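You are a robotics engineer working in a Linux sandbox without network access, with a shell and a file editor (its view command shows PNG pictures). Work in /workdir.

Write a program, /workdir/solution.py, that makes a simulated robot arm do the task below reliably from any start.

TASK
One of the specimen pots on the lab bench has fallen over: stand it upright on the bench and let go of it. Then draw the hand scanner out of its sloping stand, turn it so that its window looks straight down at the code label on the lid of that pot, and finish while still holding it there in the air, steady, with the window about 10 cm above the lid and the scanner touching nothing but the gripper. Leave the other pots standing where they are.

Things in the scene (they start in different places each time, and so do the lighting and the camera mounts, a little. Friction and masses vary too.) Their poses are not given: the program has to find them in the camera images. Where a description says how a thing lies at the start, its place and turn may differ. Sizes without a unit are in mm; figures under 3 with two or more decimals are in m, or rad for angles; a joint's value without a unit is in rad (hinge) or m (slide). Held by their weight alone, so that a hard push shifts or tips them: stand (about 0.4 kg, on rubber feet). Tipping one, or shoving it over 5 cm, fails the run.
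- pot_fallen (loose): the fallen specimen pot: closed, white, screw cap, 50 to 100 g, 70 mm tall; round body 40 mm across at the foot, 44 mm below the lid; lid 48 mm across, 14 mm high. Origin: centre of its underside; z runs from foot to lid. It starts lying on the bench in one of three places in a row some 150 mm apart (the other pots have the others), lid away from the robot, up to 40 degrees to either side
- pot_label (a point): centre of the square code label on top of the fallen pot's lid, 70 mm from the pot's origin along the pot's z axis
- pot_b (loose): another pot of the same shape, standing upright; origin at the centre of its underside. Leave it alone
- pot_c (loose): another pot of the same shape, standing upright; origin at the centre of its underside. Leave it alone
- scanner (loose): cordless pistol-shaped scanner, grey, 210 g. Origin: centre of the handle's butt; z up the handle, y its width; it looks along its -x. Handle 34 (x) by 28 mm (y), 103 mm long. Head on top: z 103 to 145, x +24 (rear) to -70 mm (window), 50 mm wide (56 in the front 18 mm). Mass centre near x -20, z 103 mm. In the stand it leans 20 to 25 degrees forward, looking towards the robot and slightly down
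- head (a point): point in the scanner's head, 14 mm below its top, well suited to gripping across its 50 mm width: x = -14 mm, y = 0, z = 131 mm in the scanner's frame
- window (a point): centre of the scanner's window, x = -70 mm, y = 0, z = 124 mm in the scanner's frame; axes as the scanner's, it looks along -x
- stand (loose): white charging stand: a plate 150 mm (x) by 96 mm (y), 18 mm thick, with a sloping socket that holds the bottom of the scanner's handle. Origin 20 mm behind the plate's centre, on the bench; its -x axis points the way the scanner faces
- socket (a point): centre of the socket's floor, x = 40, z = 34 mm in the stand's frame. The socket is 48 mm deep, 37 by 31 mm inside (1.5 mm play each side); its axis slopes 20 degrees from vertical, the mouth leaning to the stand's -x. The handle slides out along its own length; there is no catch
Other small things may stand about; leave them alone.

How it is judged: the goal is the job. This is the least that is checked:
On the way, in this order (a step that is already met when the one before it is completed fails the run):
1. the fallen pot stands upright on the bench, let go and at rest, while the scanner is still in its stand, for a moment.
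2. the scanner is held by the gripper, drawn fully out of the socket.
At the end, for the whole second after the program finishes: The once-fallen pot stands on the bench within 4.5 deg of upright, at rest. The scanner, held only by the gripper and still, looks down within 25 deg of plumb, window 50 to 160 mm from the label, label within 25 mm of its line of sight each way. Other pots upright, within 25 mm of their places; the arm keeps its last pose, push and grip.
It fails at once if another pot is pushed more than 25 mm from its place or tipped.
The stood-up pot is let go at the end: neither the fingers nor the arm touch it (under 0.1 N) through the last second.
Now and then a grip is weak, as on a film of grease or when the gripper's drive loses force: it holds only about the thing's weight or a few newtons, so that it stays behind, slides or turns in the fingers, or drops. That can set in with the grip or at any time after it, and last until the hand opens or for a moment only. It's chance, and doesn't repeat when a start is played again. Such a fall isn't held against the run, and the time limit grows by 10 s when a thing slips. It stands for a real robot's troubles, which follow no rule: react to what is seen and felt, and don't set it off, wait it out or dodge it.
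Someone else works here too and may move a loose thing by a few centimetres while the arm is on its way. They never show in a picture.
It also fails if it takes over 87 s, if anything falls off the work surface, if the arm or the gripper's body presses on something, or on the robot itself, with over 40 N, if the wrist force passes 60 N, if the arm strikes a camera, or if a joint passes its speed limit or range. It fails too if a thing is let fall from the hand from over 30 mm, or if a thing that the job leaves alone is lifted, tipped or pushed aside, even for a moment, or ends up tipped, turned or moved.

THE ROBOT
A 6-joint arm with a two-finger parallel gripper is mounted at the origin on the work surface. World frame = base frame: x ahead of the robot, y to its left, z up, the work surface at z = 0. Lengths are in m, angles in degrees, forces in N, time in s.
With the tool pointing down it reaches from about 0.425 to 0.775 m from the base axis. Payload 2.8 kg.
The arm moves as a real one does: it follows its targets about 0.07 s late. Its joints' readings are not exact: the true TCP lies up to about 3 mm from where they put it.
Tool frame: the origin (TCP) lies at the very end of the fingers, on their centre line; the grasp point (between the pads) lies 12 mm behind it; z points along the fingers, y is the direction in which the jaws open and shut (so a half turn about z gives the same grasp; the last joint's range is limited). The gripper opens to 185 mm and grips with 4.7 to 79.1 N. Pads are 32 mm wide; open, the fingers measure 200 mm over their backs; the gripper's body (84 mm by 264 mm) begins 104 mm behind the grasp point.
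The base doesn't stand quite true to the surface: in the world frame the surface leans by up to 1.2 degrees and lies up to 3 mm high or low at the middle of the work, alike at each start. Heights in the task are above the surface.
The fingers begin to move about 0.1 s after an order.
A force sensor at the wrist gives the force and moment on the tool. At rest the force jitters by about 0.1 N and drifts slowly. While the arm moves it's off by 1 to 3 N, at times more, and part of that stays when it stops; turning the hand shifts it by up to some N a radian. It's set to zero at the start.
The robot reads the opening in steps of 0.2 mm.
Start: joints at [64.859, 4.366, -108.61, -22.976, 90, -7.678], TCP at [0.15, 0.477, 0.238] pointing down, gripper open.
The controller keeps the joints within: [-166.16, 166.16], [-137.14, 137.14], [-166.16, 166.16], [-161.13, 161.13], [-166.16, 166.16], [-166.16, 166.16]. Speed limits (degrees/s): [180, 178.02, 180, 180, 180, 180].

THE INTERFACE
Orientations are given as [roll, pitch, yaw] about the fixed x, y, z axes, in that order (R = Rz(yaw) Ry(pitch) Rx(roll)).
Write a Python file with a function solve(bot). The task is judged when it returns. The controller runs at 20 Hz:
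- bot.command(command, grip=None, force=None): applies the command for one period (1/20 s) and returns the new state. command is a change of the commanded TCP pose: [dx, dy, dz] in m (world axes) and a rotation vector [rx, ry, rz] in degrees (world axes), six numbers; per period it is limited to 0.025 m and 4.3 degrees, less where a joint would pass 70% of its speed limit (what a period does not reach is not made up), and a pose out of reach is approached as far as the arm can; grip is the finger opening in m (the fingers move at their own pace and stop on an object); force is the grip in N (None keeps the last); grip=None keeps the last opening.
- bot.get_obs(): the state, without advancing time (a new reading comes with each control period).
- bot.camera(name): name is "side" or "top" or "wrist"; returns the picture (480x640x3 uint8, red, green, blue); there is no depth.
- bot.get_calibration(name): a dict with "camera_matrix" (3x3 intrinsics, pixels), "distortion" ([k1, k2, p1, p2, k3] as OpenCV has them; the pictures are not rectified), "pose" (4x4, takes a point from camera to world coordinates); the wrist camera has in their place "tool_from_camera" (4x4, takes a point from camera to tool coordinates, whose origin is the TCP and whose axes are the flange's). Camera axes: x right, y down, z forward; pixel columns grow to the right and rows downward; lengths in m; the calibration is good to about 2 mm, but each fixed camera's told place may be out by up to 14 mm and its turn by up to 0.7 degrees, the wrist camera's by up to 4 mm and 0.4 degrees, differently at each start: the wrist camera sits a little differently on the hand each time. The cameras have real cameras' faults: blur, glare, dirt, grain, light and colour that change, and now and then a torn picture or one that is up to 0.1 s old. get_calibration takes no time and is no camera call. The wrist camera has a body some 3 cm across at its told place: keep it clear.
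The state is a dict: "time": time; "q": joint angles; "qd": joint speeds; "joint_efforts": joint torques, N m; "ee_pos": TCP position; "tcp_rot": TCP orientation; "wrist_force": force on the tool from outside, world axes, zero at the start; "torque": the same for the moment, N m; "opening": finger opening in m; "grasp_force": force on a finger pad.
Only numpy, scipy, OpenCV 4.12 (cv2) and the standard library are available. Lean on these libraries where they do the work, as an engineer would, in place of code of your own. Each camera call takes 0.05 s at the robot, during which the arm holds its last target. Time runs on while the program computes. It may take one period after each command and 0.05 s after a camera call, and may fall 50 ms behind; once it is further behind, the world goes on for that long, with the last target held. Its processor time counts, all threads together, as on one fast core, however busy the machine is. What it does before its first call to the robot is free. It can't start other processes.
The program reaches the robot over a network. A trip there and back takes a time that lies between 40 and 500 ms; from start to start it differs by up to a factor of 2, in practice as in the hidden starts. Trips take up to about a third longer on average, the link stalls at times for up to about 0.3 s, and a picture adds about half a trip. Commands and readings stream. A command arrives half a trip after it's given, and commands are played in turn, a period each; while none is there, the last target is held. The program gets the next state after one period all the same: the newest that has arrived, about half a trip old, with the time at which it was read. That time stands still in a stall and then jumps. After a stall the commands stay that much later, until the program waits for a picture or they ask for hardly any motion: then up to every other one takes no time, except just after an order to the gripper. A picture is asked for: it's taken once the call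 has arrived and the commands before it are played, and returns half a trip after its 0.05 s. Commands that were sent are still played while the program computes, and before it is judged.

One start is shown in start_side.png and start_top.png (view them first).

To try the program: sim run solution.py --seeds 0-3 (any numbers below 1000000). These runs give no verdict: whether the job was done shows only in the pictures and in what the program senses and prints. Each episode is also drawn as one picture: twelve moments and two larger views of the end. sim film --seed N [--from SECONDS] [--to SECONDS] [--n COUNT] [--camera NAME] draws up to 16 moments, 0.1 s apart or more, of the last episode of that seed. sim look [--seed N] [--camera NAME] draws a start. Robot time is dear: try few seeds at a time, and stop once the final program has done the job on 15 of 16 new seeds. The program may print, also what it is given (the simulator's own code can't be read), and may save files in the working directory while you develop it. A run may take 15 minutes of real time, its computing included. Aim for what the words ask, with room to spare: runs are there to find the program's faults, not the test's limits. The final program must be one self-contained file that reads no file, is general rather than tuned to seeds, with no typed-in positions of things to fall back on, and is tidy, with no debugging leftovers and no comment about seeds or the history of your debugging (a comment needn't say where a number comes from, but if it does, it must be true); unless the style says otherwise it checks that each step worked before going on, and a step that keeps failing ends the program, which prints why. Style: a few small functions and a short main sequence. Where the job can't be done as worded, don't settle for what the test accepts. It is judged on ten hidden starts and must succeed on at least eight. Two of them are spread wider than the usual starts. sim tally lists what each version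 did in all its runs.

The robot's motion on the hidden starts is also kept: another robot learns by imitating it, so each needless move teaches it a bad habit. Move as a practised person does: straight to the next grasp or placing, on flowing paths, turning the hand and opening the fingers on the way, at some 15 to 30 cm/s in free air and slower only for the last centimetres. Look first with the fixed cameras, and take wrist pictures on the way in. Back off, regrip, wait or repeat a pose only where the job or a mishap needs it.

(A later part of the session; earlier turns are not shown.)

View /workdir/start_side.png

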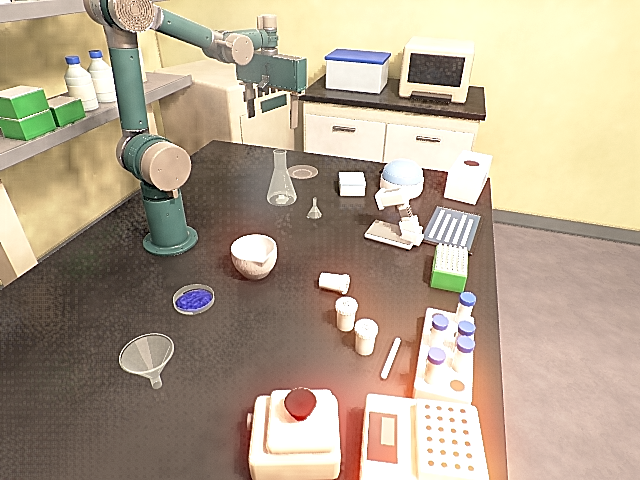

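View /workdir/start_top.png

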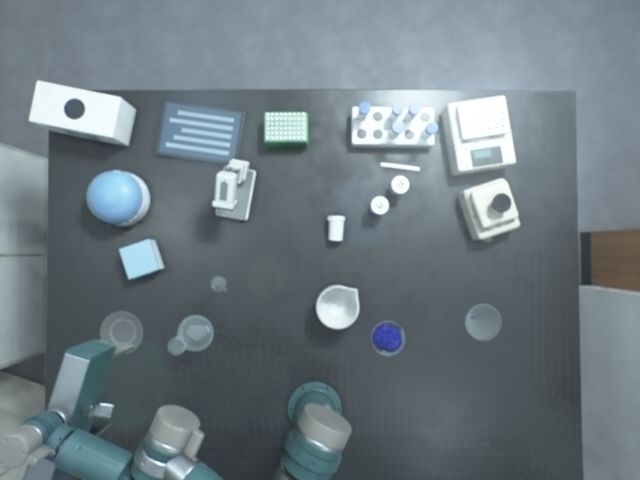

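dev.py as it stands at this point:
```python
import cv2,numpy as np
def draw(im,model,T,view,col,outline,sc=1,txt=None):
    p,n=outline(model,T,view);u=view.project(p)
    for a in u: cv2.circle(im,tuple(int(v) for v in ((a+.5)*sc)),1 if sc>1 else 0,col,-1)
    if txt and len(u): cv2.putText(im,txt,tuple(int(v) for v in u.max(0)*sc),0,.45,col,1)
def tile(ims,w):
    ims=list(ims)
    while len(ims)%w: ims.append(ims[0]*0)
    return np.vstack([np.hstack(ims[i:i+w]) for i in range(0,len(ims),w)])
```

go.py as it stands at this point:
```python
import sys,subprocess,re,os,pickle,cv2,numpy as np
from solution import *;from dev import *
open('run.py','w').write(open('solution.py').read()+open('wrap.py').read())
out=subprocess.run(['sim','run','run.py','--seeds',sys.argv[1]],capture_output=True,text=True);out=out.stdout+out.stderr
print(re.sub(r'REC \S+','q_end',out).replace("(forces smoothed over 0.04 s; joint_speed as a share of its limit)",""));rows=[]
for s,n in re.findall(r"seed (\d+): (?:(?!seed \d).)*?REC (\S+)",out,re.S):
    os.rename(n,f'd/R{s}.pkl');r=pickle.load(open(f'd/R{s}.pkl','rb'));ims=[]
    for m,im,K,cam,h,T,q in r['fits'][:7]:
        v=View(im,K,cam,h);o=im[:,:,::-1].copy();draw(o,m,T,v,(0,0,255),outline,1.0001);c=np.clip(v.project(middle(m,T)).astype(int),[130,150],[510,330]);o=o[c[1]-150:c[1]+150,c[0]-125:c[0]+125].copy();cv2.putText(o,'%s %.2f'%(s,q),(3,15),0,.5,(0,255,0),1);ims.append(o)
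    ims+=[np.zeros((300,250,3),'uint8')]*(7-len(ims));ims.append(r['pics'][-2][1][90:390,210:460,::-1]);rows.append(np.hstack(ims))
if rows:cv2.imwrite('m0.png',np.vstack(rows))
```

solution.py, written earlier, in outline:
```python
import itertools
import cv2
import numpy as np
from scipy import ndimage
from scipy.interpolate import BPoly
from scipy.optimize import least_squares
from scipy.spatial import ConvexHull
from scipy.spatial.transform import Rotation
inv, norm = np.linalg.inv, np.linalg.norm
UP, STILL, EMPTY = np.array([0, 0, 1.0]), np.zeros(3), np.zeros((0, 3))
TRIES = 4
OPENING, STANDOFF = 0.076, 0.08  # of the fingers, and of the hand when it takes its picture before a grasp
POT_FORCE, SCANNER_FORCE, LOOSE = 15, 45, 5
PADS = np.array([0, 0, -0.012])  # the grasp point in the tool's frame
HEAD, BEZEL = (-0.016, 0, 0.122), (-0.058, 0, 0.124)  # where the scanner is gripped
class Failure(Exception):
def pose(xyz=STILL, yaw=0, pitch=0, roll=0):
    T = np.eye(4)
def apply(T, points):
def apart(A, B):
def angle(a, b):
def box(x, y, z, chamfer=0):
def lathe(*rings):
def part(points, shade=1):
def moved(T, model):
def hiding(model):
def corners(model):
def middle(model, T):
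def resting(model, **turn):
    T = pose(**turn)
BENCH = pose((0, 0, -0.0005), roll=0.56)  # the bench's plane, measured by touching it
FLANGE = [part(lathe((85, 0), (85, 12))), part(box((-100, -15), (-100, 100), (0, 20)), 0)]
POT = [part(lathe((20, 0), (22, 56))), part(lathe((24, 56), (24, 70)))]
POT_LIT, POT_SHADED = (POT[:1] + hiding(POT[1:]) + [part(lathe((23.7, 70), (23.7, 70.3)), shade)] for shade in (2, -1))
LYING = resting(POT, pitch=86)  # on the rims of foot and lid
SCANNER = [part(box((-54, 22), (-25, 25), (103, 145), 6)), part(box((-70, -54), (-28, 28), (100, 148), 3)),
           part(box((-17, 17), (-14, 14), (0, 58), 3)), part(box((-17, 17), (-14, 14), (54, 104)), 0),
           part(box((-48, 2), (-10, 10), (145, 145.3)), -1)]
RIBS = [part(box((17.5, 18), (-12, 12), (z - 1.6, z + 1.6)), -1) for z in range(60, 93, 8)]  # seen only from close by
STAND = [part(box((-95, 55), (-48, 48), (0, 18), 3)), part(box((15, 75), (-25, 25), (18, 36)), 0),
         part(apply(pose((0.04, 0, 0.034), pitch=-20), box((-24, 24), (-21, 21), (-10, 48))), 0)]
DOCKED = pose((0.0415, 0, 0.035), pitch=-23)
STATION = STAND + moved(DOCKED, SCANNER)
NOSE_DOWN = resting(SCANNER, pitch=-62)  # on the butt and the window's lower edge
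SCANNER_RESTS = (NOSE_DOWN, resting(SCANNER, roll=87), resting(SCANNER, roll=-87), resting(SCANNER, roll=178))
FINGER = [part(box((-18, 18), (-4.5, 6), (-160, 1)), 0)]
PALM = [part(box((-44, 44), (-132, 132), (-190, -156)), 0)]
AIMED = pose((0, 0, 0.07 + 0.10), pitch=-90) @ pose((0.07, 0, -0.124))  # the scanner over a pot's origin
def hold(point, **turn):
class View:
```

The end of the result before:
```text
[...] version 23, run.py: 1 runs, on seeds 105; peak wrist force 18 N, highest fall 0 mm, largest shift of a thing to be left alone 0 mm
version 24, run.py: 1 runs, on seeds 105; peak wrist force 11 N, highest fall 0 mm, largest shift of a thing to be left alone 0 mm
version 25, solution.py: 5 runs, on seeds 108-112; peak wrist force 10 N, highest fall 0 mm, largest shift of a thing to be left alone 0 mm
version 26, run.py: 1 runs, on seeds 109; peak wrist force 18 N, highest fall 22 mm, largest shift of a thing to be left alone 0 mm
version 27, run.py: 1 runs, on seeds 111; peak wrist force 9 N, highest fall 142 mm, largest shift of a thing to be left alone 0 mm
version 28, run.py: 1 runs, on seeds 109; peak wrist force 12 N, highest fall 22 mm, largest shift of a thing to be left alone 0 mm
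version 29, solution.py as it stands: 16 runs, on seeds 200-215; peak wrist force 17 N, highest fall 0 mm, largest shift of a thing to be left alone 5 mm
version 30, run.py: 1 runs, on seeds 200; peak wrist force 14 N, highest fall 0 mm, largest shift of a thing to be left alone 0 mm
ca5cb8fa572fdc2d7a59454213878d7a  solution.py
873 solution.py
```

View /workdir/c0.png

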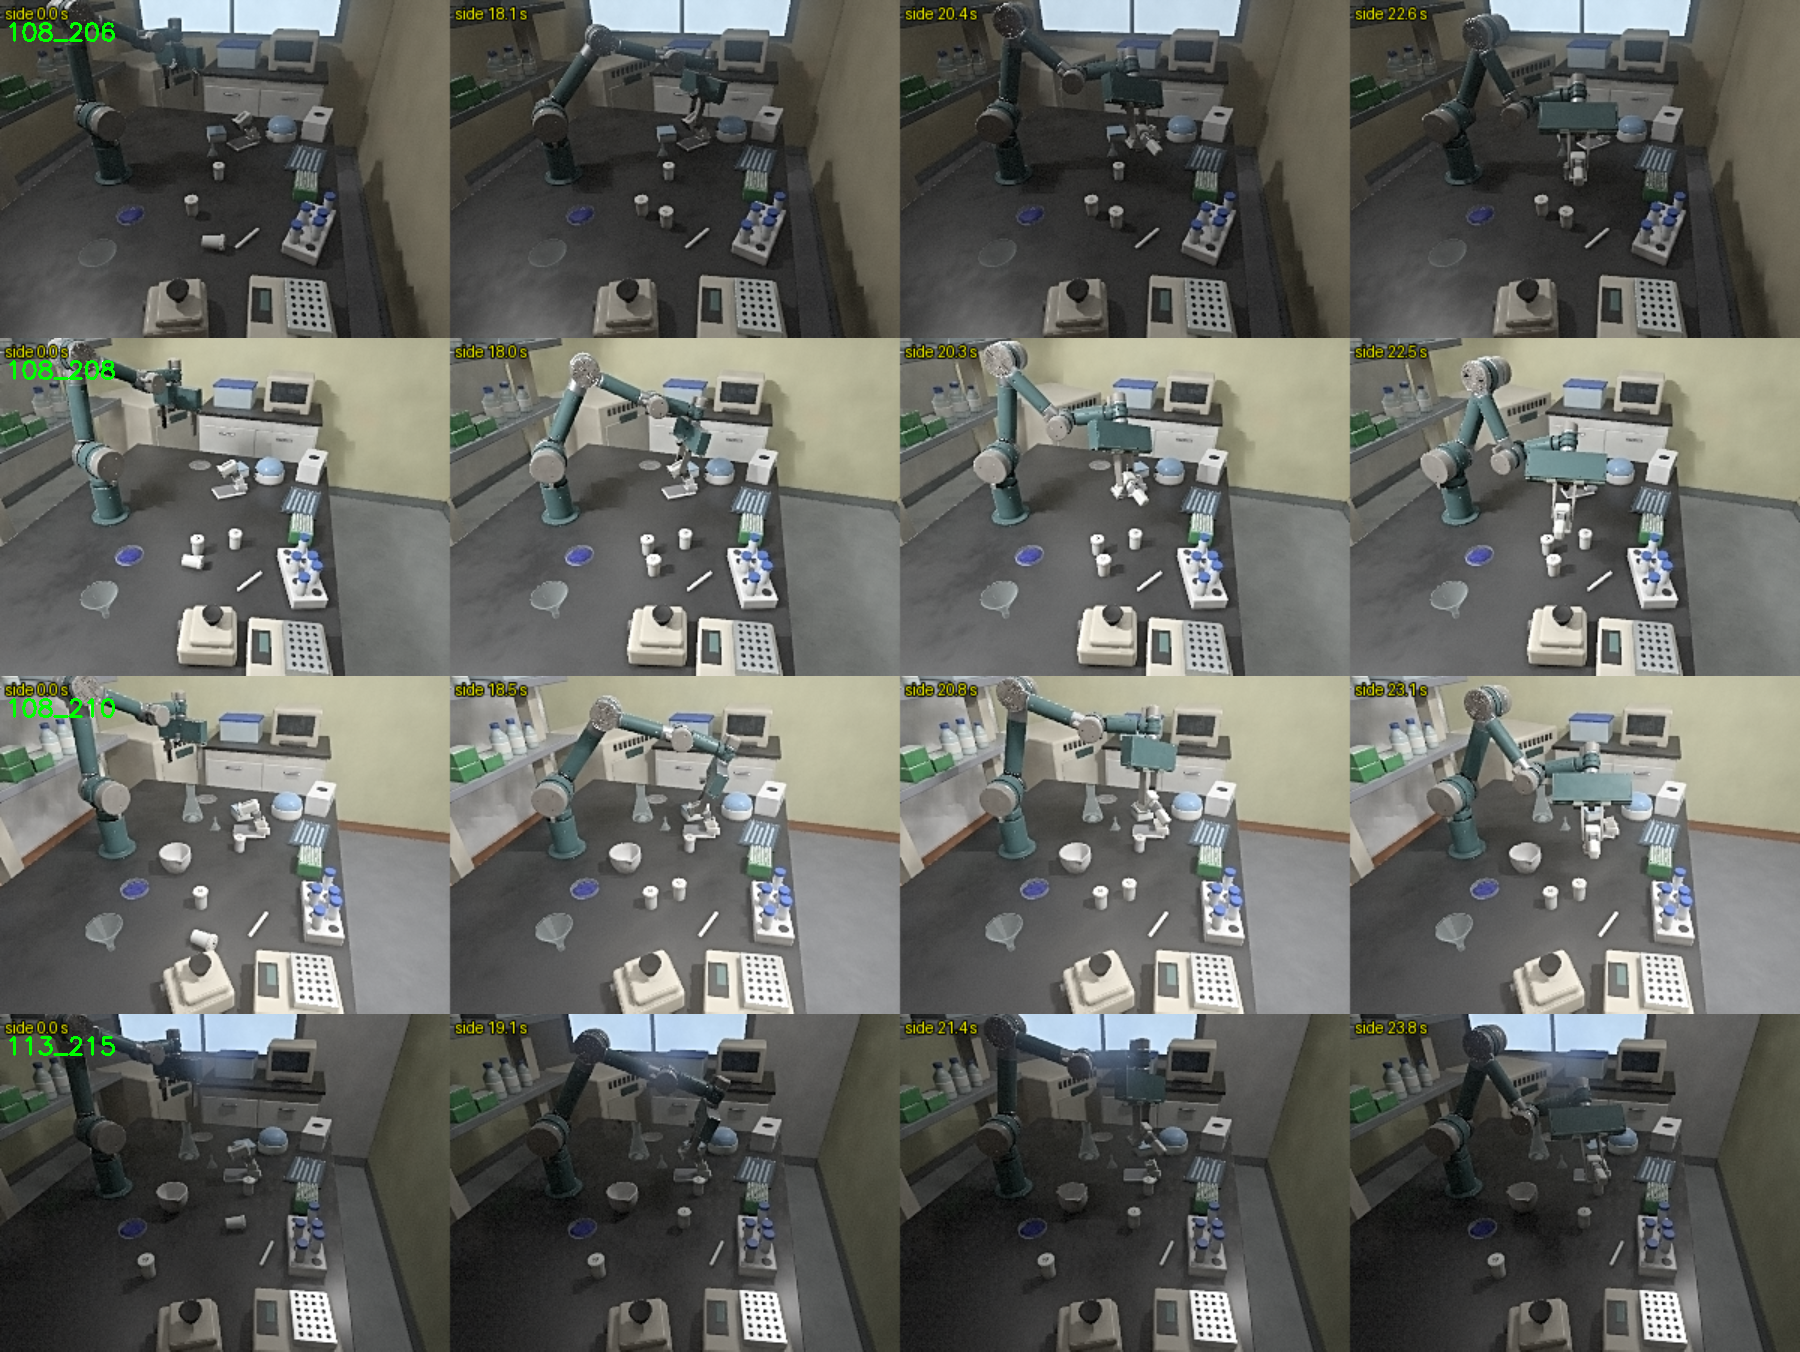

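```bash
cd /workdir && python3 - <<'E'
import cv2,numpy as np,glob
from dev import tile
r=[]
for s in range(200,216):
    f=[x for x in glob.glob(f'pics/film_*_{s}.png') if '103_' not in x][0]
    im=cv2.imread(f).astype(int);a=im[:225,:300];d=np.min([abs(im[450:675,k:k+300]-a).max(2) for k in (0,300,600,900)],0)
    o=(a*.4).astype('uint8');o[...,2]=np.maximum(o[...,2],np.clip((d-8)*5,0,255));o=cv2.resize(o[60:,40:260],None,fx=2.1,fy=2.1);cv2.putText(o,str(s),(5,20),0,.7,(0,255,0),2);r.append(o)
cv2.imwrite('c0.png',tile(r,4))
E
python3 go.py 214 | grep -v "other\|pot_grasp"
```

View /workdir/c0.png

```text
seed 214: ran (24.89 s, 2.94 s of it while the program computed)
  peaks : {'wrist_N': 7.83, 'joint_speed': 0.39}; upsets: ['pot_fallen was moved 24 mm at 4.2 s']
  printed:
      5.5 locate POT q=[0.9, 0.49] shift=[ 16. -22.  -0.] turn=0.9
      7.2 grip True open=47.7 F=15.0 lean=33
     11.2 in_hand POT cam=-2.9 q=0.62 d=[-2.4 -0.   0.6] rot=[ 0.1 -4.1  0.3]
     12.1 follow STOP left=10.5mm dF=[-1.5 -0.7  5.9] open=47.7 F=15.0
     12.7 locate POT q=[0.28, 0.21] shift=[-41.  27.   0.] turn=0.0
     12.7 locate POT q=[0.41, 0.38] shift=[36. 32.  0.] turn=4.4
     16.3 locate STATION q=[0.69, 0.28] shift=[ 2. -2. -1.] turn=0.6
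     17.9 grip True open=49.7 F=45.0 lean=17
     21.0 in_hand SCANNER cam=-2.1 q=0.65 d=[ 1.4  0.  -0.8] rot=[ 0.5  0.5 -0.1]
     21.0 locate POT q=[0.69, 0.33] shift=[-0. -1. -0.] turn=7.9
     21.0 locate POT q=[0.77, 0.41] shift=[-0.  0.  0.] turn=2.8
     22.9 in_hand SCANNER cam=-2.0 q=0.62 d=[ 0.4 -0.  -2.2] rot=[-0.3 -0.3  0. ]
     23.1 locate side q=0.98 [-2.  1.]
    Done: the pot stands and the scanner is held over its label.
    q_end [   5.   22. -117.  -49.   39.   90.]
seed 214 drawn, picture: /workdir/pics/film_114_214.png
1 run
```

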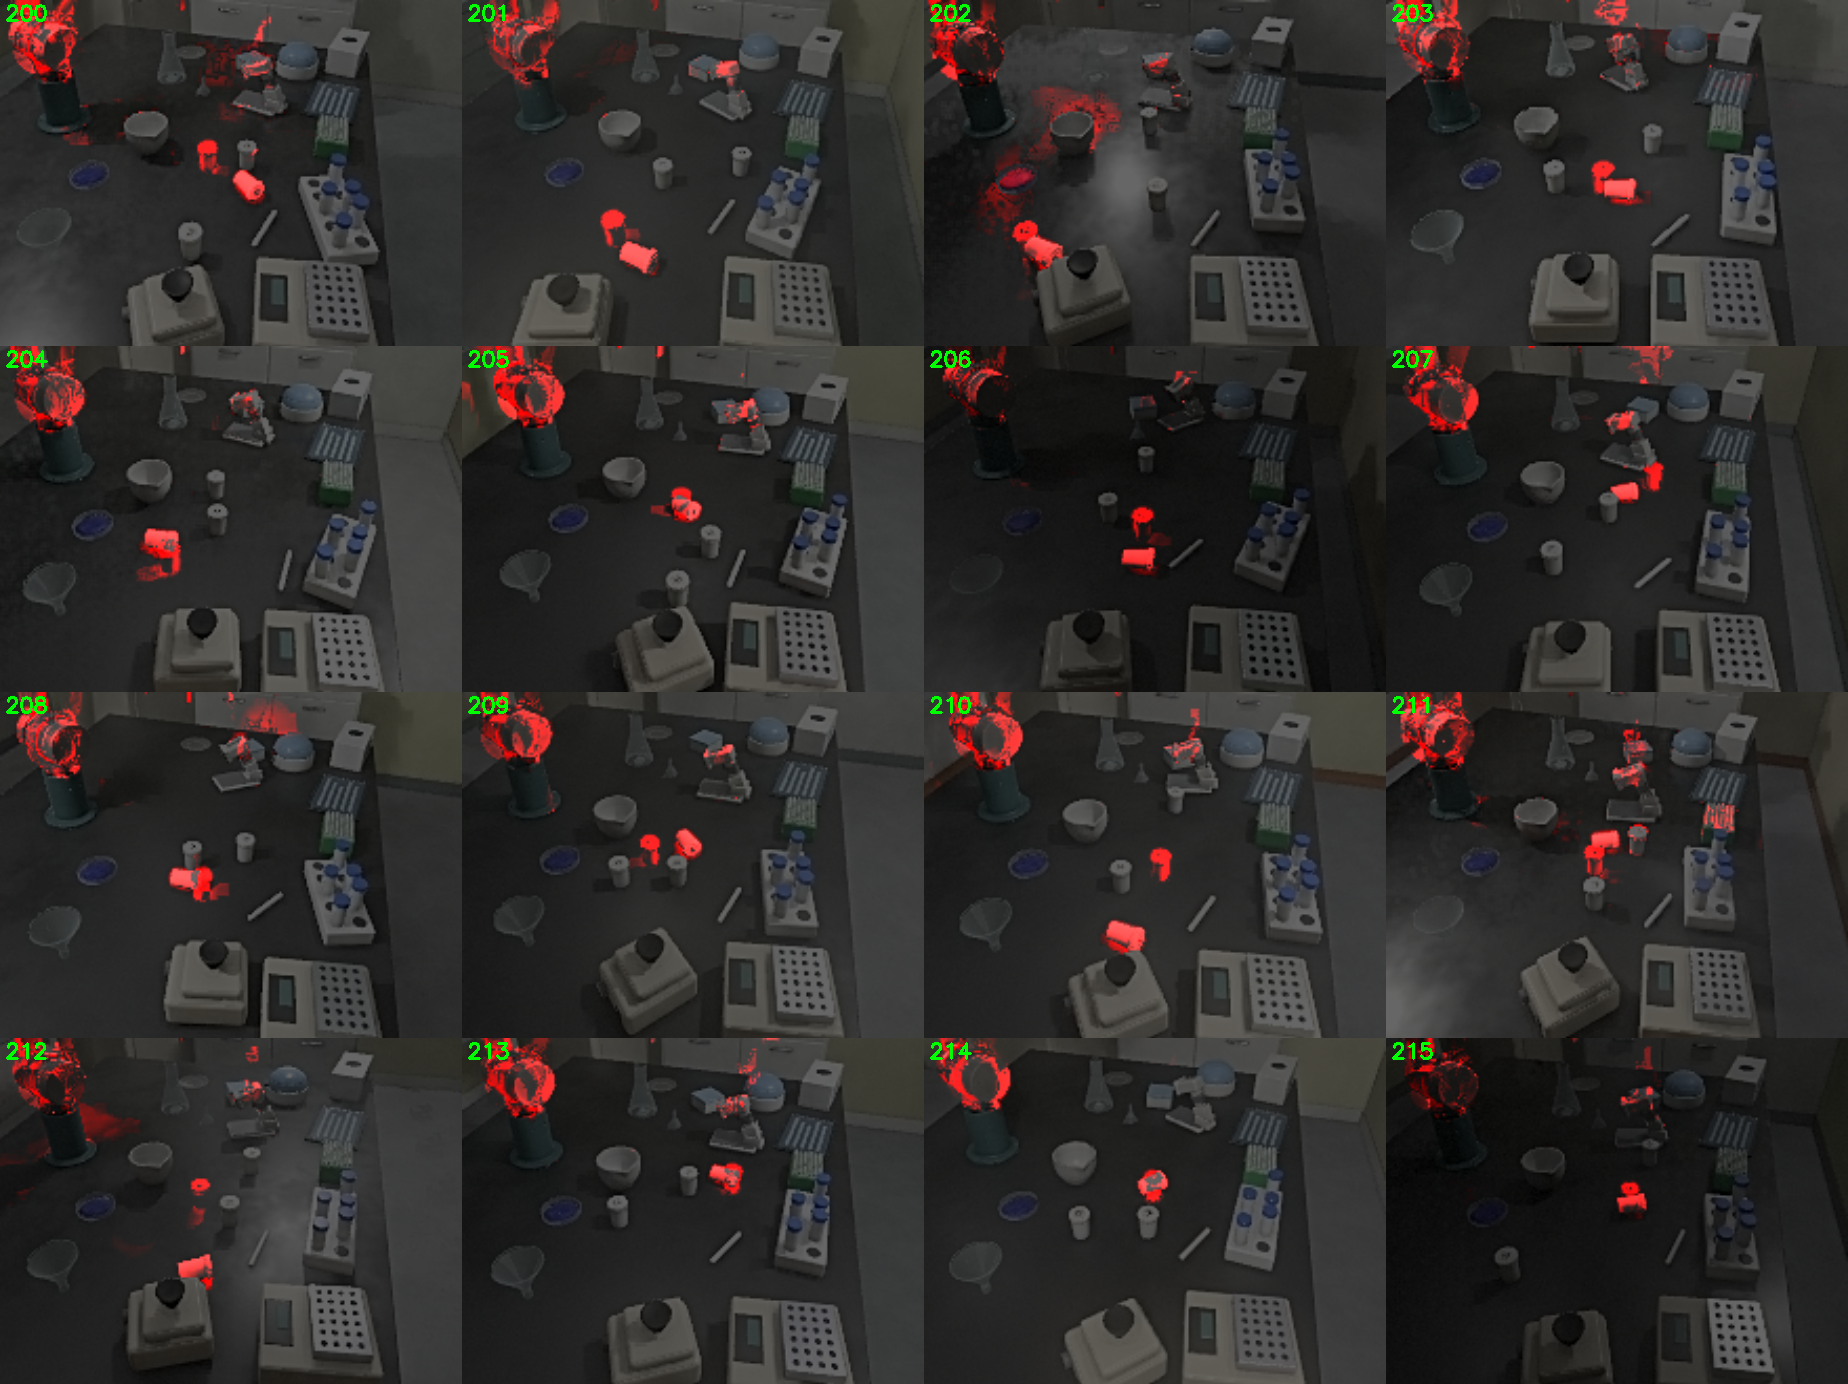

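```bash
cd /workdir && sim film --seed 211 --from 5.5 --to 12.5 --n 16; python3 go.py 211 | grep -v "other"; python3 - <<'E'
import pickle,numpy as np
L=pickle.load(open('d/R211.pkl','rb'))['log']
for o in L:
    if 5.5<o['time']<13 and round(o['time']*20)%3==0:print(round(o['time'],2),(o['ee_pos']*1e3).round(),o['tcp_rot'].round(),o['wrist_force'].round(1),round(o['opening']*1e3,1))
E
sim tally | tail -1
```

```text
picture: /workdir/pics/part_5_211.png
seed 211: ran (24.81 s, 2.24 s of it while the program computed)
  peaks : {'wrist_N': 4.02, 'joint_speed': 0.47}; upsets: ['pot_fallen was moved 22 mm at 3.7 s']
  printed:
      1.2 pot_grasp at [-4. -8. 50.] fgap=34 bgap=3
      4.9 locate POT q=[0.75, 0.43] shift=[35. 11.  0.] turn=0.4
      5.0 pot_grasp at [-4. -8. 59.] fgap=12 bgap=2
      6.6 grip True open=47.9 F=15.0 lean=9
     10.3 in_hand POT cam=-0.4 q=0.86 d=[ 6.7 -0.  -2.3] rot=[-0.1 -5.5 -0.4]
     12.4 locate POT q=[0.79, 0.37] shift=[2. 2. 0.] turn=2.1
     16.1 locate STATION q=[0.69, 0.36] shift=[14.  6. -3.] turn=0.7
     17.7 grip True open=49.7 F=44.9 lean=22
     21.1 in_hand SCANNER cam=-0.6 q=0.67 d=[ 0.8 -0.   0.3] rot=[-0.3  1.  -0.4]
     21.1 locate POT q=[0.84, 0.27] shift=[ 0. -1. -0.] turn=3.6
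     22.9 in_hand SCANNER cam=-1.1 q=0.69 d=[-0.1 -0.   0.2] rot=[ 2.  -0.5 -0.9]
     23.1 locate side q=0.88 [-14.  -5.]
    Done: the pot stands and the scanner is held over its label.
    q_end [  -6.   23. -130.  -79.   46.   67.]
seed 211 drawn, picture: /workdir/pics/film_115_211.png
1 run

5.57 [558. -65.  88.] [180.   9.  16.] [-0.4  0.2  1. ] 75.9
5.72 [572. -61.  68.] [180.   8.  16.] [ 2.4 -1.3  1. ] 75.9
5.87 [566. -60.  42.] [180.   9.  16.] [-0.6 -0.7 -1.2] 75.9
6.02 [565. -59.  28.] [180.   9.  16.] [-0.1 -0.6 -0.1] 75.9
6.17 [562. -60.  19.] [180.   9.  16.] [-0.3 -0.8 -0.5] 75.9
6.32 [561. -61.  16.] [180.   9.  16.] [-0.4 -0.6  0.4] 75.9
6.47 [561. -61.  16.] [180.   9.  16.] [-0.  -0.8  0.4] 63.0
6.62 [561. -61.  16.] [-180.    9.   16.] [-0.  -0.1  0.6] 47.9
6.92 [561. -61.  16.] [-180.    9.   16.] [ 0.4 -0.3  1.6] 47.9
7.17 [561. -61.  16.] [-180.    9.   16.] [ 0.4  0.  -1. ] 47.9
7.22 [560. -61.  17.] [-180.    9.   16.] [-0.2 -0.  -1.3] 47.9
7.47 [558. -63.  38.] [-180.    9.   17.] [ 0.1 -0.4 -1.4] 47.9
7.53 [557. -64.  44.] [-179.    9.   17.] [-0.1 -0.  -1.4] 47.9
7.78 [554. -81.  92.] [-174.    9.   20.] [-0.1  0.3 -2.1] 47.9
7.83 [554. -86. 105.] [-173.    9.   21.] [-0.4  0.  -1.7] 47.9
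8.07 [ 550. -114.  170.] [-164.    5.   27.] [ 0.9  0.6 -0.6] 47.9
8.12 [ 549. -121.  183.] [-162.    4.   28.] [ 0.3  0.1 -1.6] 47.9
8.38 [ 544. -152.  239.] [-152.   -7.   33.] [ 0.5 -0.4  0.1] 47.9
8.43 [ 542. -158.  246.] [-151.  -10.   33.] [ 0.4 -0.8  0.2] 47.9
8.68 [ 536. -179.  263.] [-145.  -24.   34.] [-0.4 -0.8 -0.5] 47.9
8.72 [ 535. -182.  264.] [-144.  -28.   34.] [-0.3 -0.7 -2. ] 47.9
8.97 [ 528. -192.  248.] [-142.  -44.   31.] [ 0.3 -0.9 -0.7] 47.9
9.03 [ 527. -193.  241.] [-143.  -47.   31.] [ 0.5 -0.9 -0.2] 47.9
9.28 [ 520. -192.  198.] [-148.  -62.   30.] [ 0.5 -1.6 -0.5] 47.7
9.32 [ 519. -190.  186.] [-150.  -65.   31.] [ 0.2 -1.5 -1.7] 47.7
9.57 [ 512. -179.  123.] [-167.  -75.   40.] [-0.6 -0.6 -2.5] 47.7
9.62 [ 511. -177.  112.] [-170.  -75.   42.] [-0.3  0.1 -2.1] 47.7
9.88 [ 510. -172.   80.] [-178.  -77.   48.] [-0.5 -0.1 -2.2] 47.7
9.93 [ 511. -172.   78.] [-179.  -77.   48.] [-0.3 -1.  -1.3] 47.7
10.48 [ 511. -172.   75.] [-179.  -77.   48.] [-0.5 -0.6 -0.3] 47.7
10.63 [ 511. -172.   71.] [-179.  -77.   48.] [-0.5 -0.9 -0.9] 47.7
10.78 [ 511. -172.   67.] [-178.  -77.   47.] [-0.1 -0.4 -1. ] 47.7
10.93 [ 511. -172.   66.] [-178.  -77.   48.] [-0.3 -0.7 -0.7] 47.7
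11.08 [ 511. -172.   65.] [-178.  -77.   48.] [-0.4 -0.7 -0.8] 47.7
11.23 [ 511. -172.   63.] [-178.  -77.   48.] [-0.3 -0.5 -0.8] 47.7
11.38 [ 511. -172.   62.] [-178.  -77.   48.] [-0.1 -0.5  1. ] 47.7
11.53 [ 511. -172.   60.] [-178.  -77.   48.] [-0.1 -0.3  0.9] 47.7
11.68 [ 511. -172.   59.] [-178.  -77.   48.] [ 0.  -0.2  1.1] 47.7
11.83 [ 511. -172.   57.] [-178.  -77.   48.] [-0.2 -0.5  1. ] 47.7
11.98 [ 511. -172.   56.] [-178.  -77.   48.] [-0.  -0.5 -0.2] 47.9
12.13 [ 511. -172.   56.] [-178.  -77.   48.] [-0.1 -0.6 -0.1] 69.2
12.62 [ 511. -172.   56.] [-178.  -77.   48.] [-0.1 -0.7 -0.3] 75.9
12.77 [ 511. -172.   56.] [-178.  -77.   48.] [-0.2 -0.6 -0.1] 75.9
12.92 [ 507. -169.   57.] [-176.  -77.   46.] [-0.6  0.4 -1. ] 75.9
version 30, run.py: 3 runs, on seeds 200,211,214; peak wrist force 14 N, highest fall 0 mm, largest shift of a thing to be left alone 5 mm
```

View /workdir/pics/part_5_211.png

```bash
cd /workdir && sim film --seed 211 --from 3.2 --to 7.7 --n 16 --camera top; python3 - <<'E'
import pickle,cv2,numpy as np
from solution import *;from dev import *
r=pickle.load(open('d/R211.pkl','rb'));P=r['pics'];print([(p[0],round(p[3]['time'],1)) for p in P])
a=[P[0][1],P[-1][1],P[1][1],P[-2][1],P[2][1],P[3][1]]
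a[0]=cv2.resize(a[0][110:260,220:420],(640,480));a[1]=cv2.resize(a[1][110:260,220:420],(640,480))
a[2]=cv2.resize(a[2][200:350,300:500],(640,480));a[3]=cv2.resize(a[3][200:350,300:500],(640,480))
cv2.imwrite('c0.png',tile([x[:,:,::-1] for x in a],2))
E
```

View /workdir/c0.png

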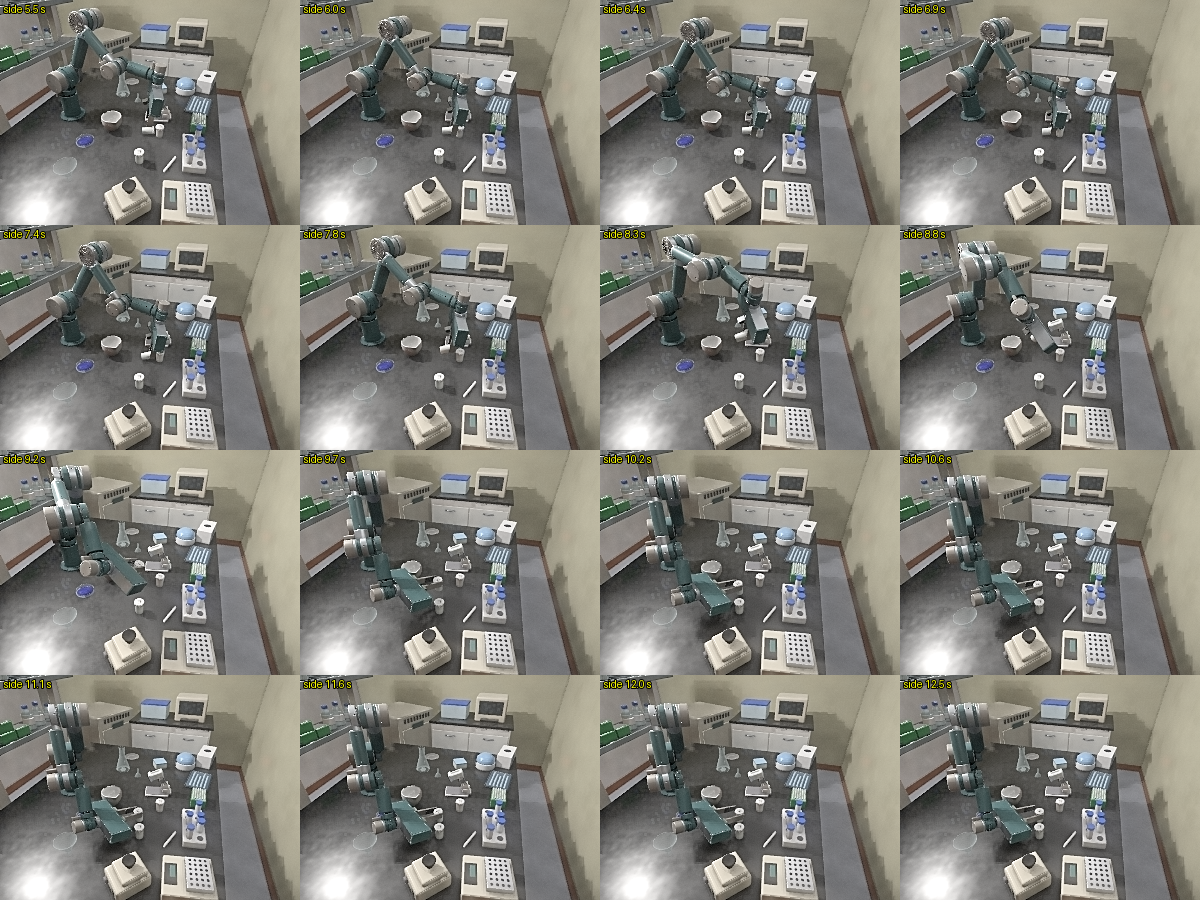

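```text
picture: /workdir/pics/part_6_211.png
[('top', 0.1), ('side', 0.3), ('wrist', 4.9), ('wrist', 10.3), ('wrist', 12.4), ('wrist', 16.1), ('wrist', 20.9), ('wrist', 22.7), ('side', 23.1), ('side', 23.3), ('top', 23.5)]
```

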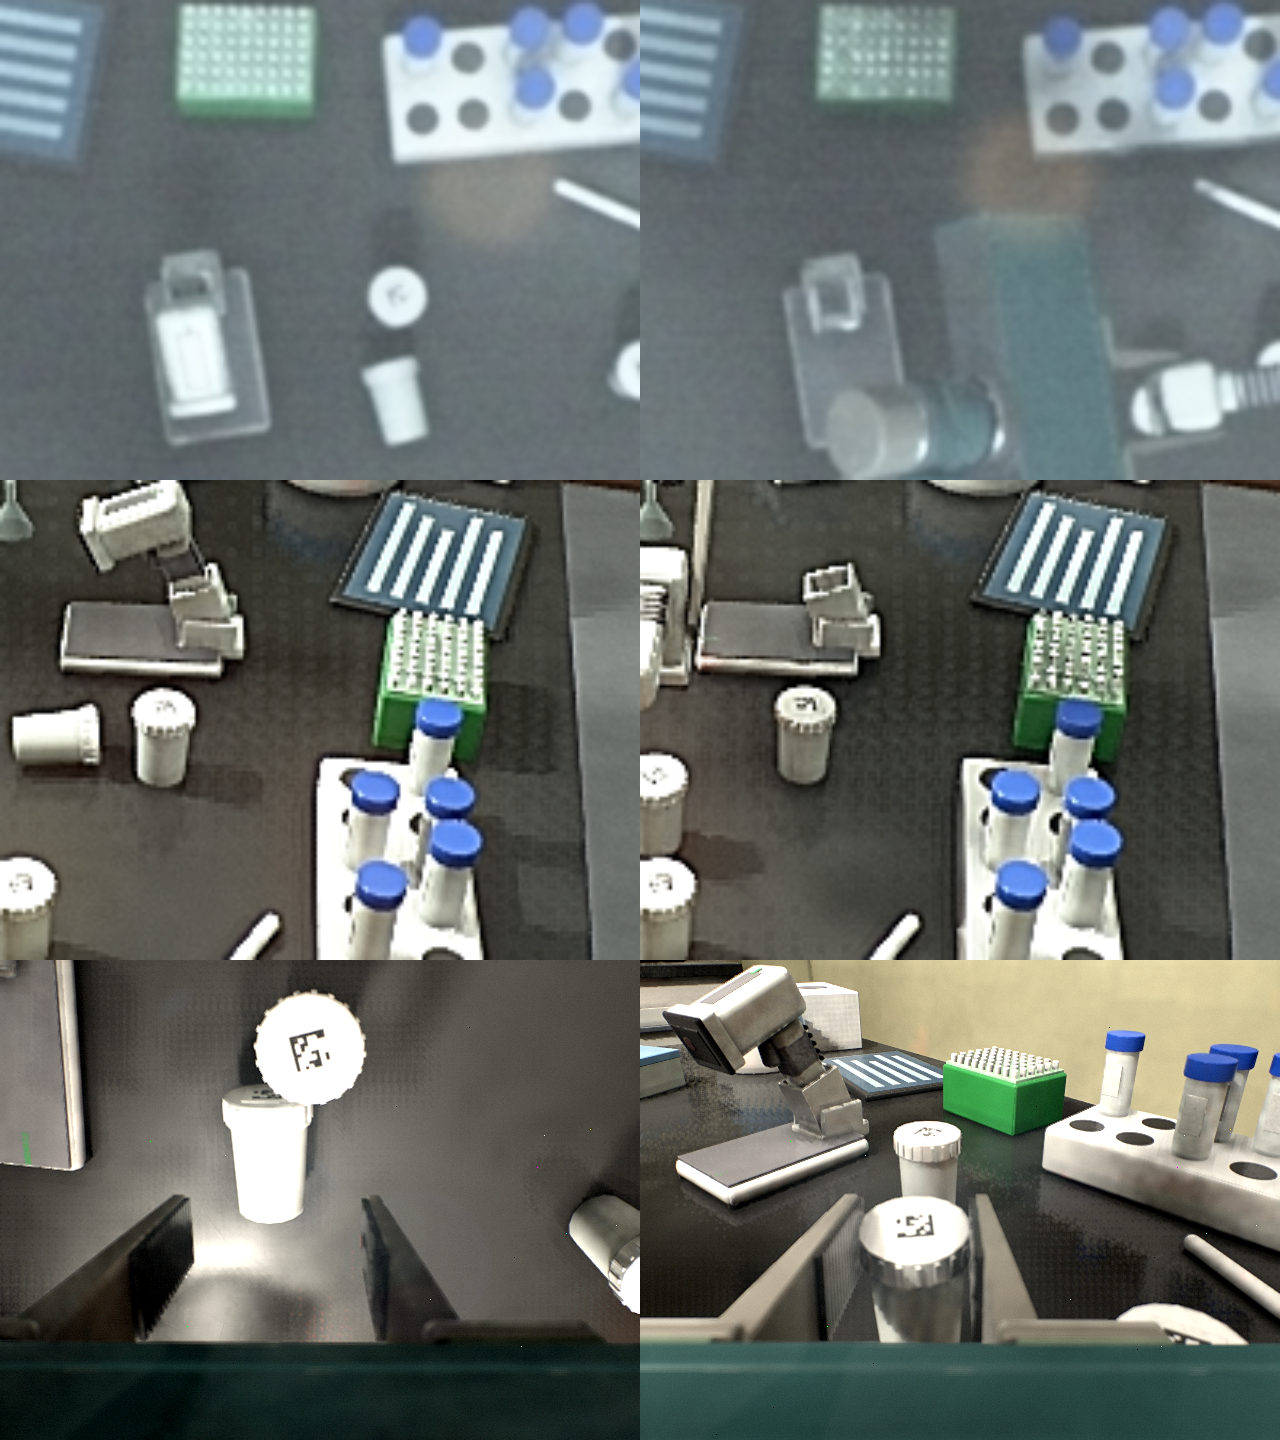

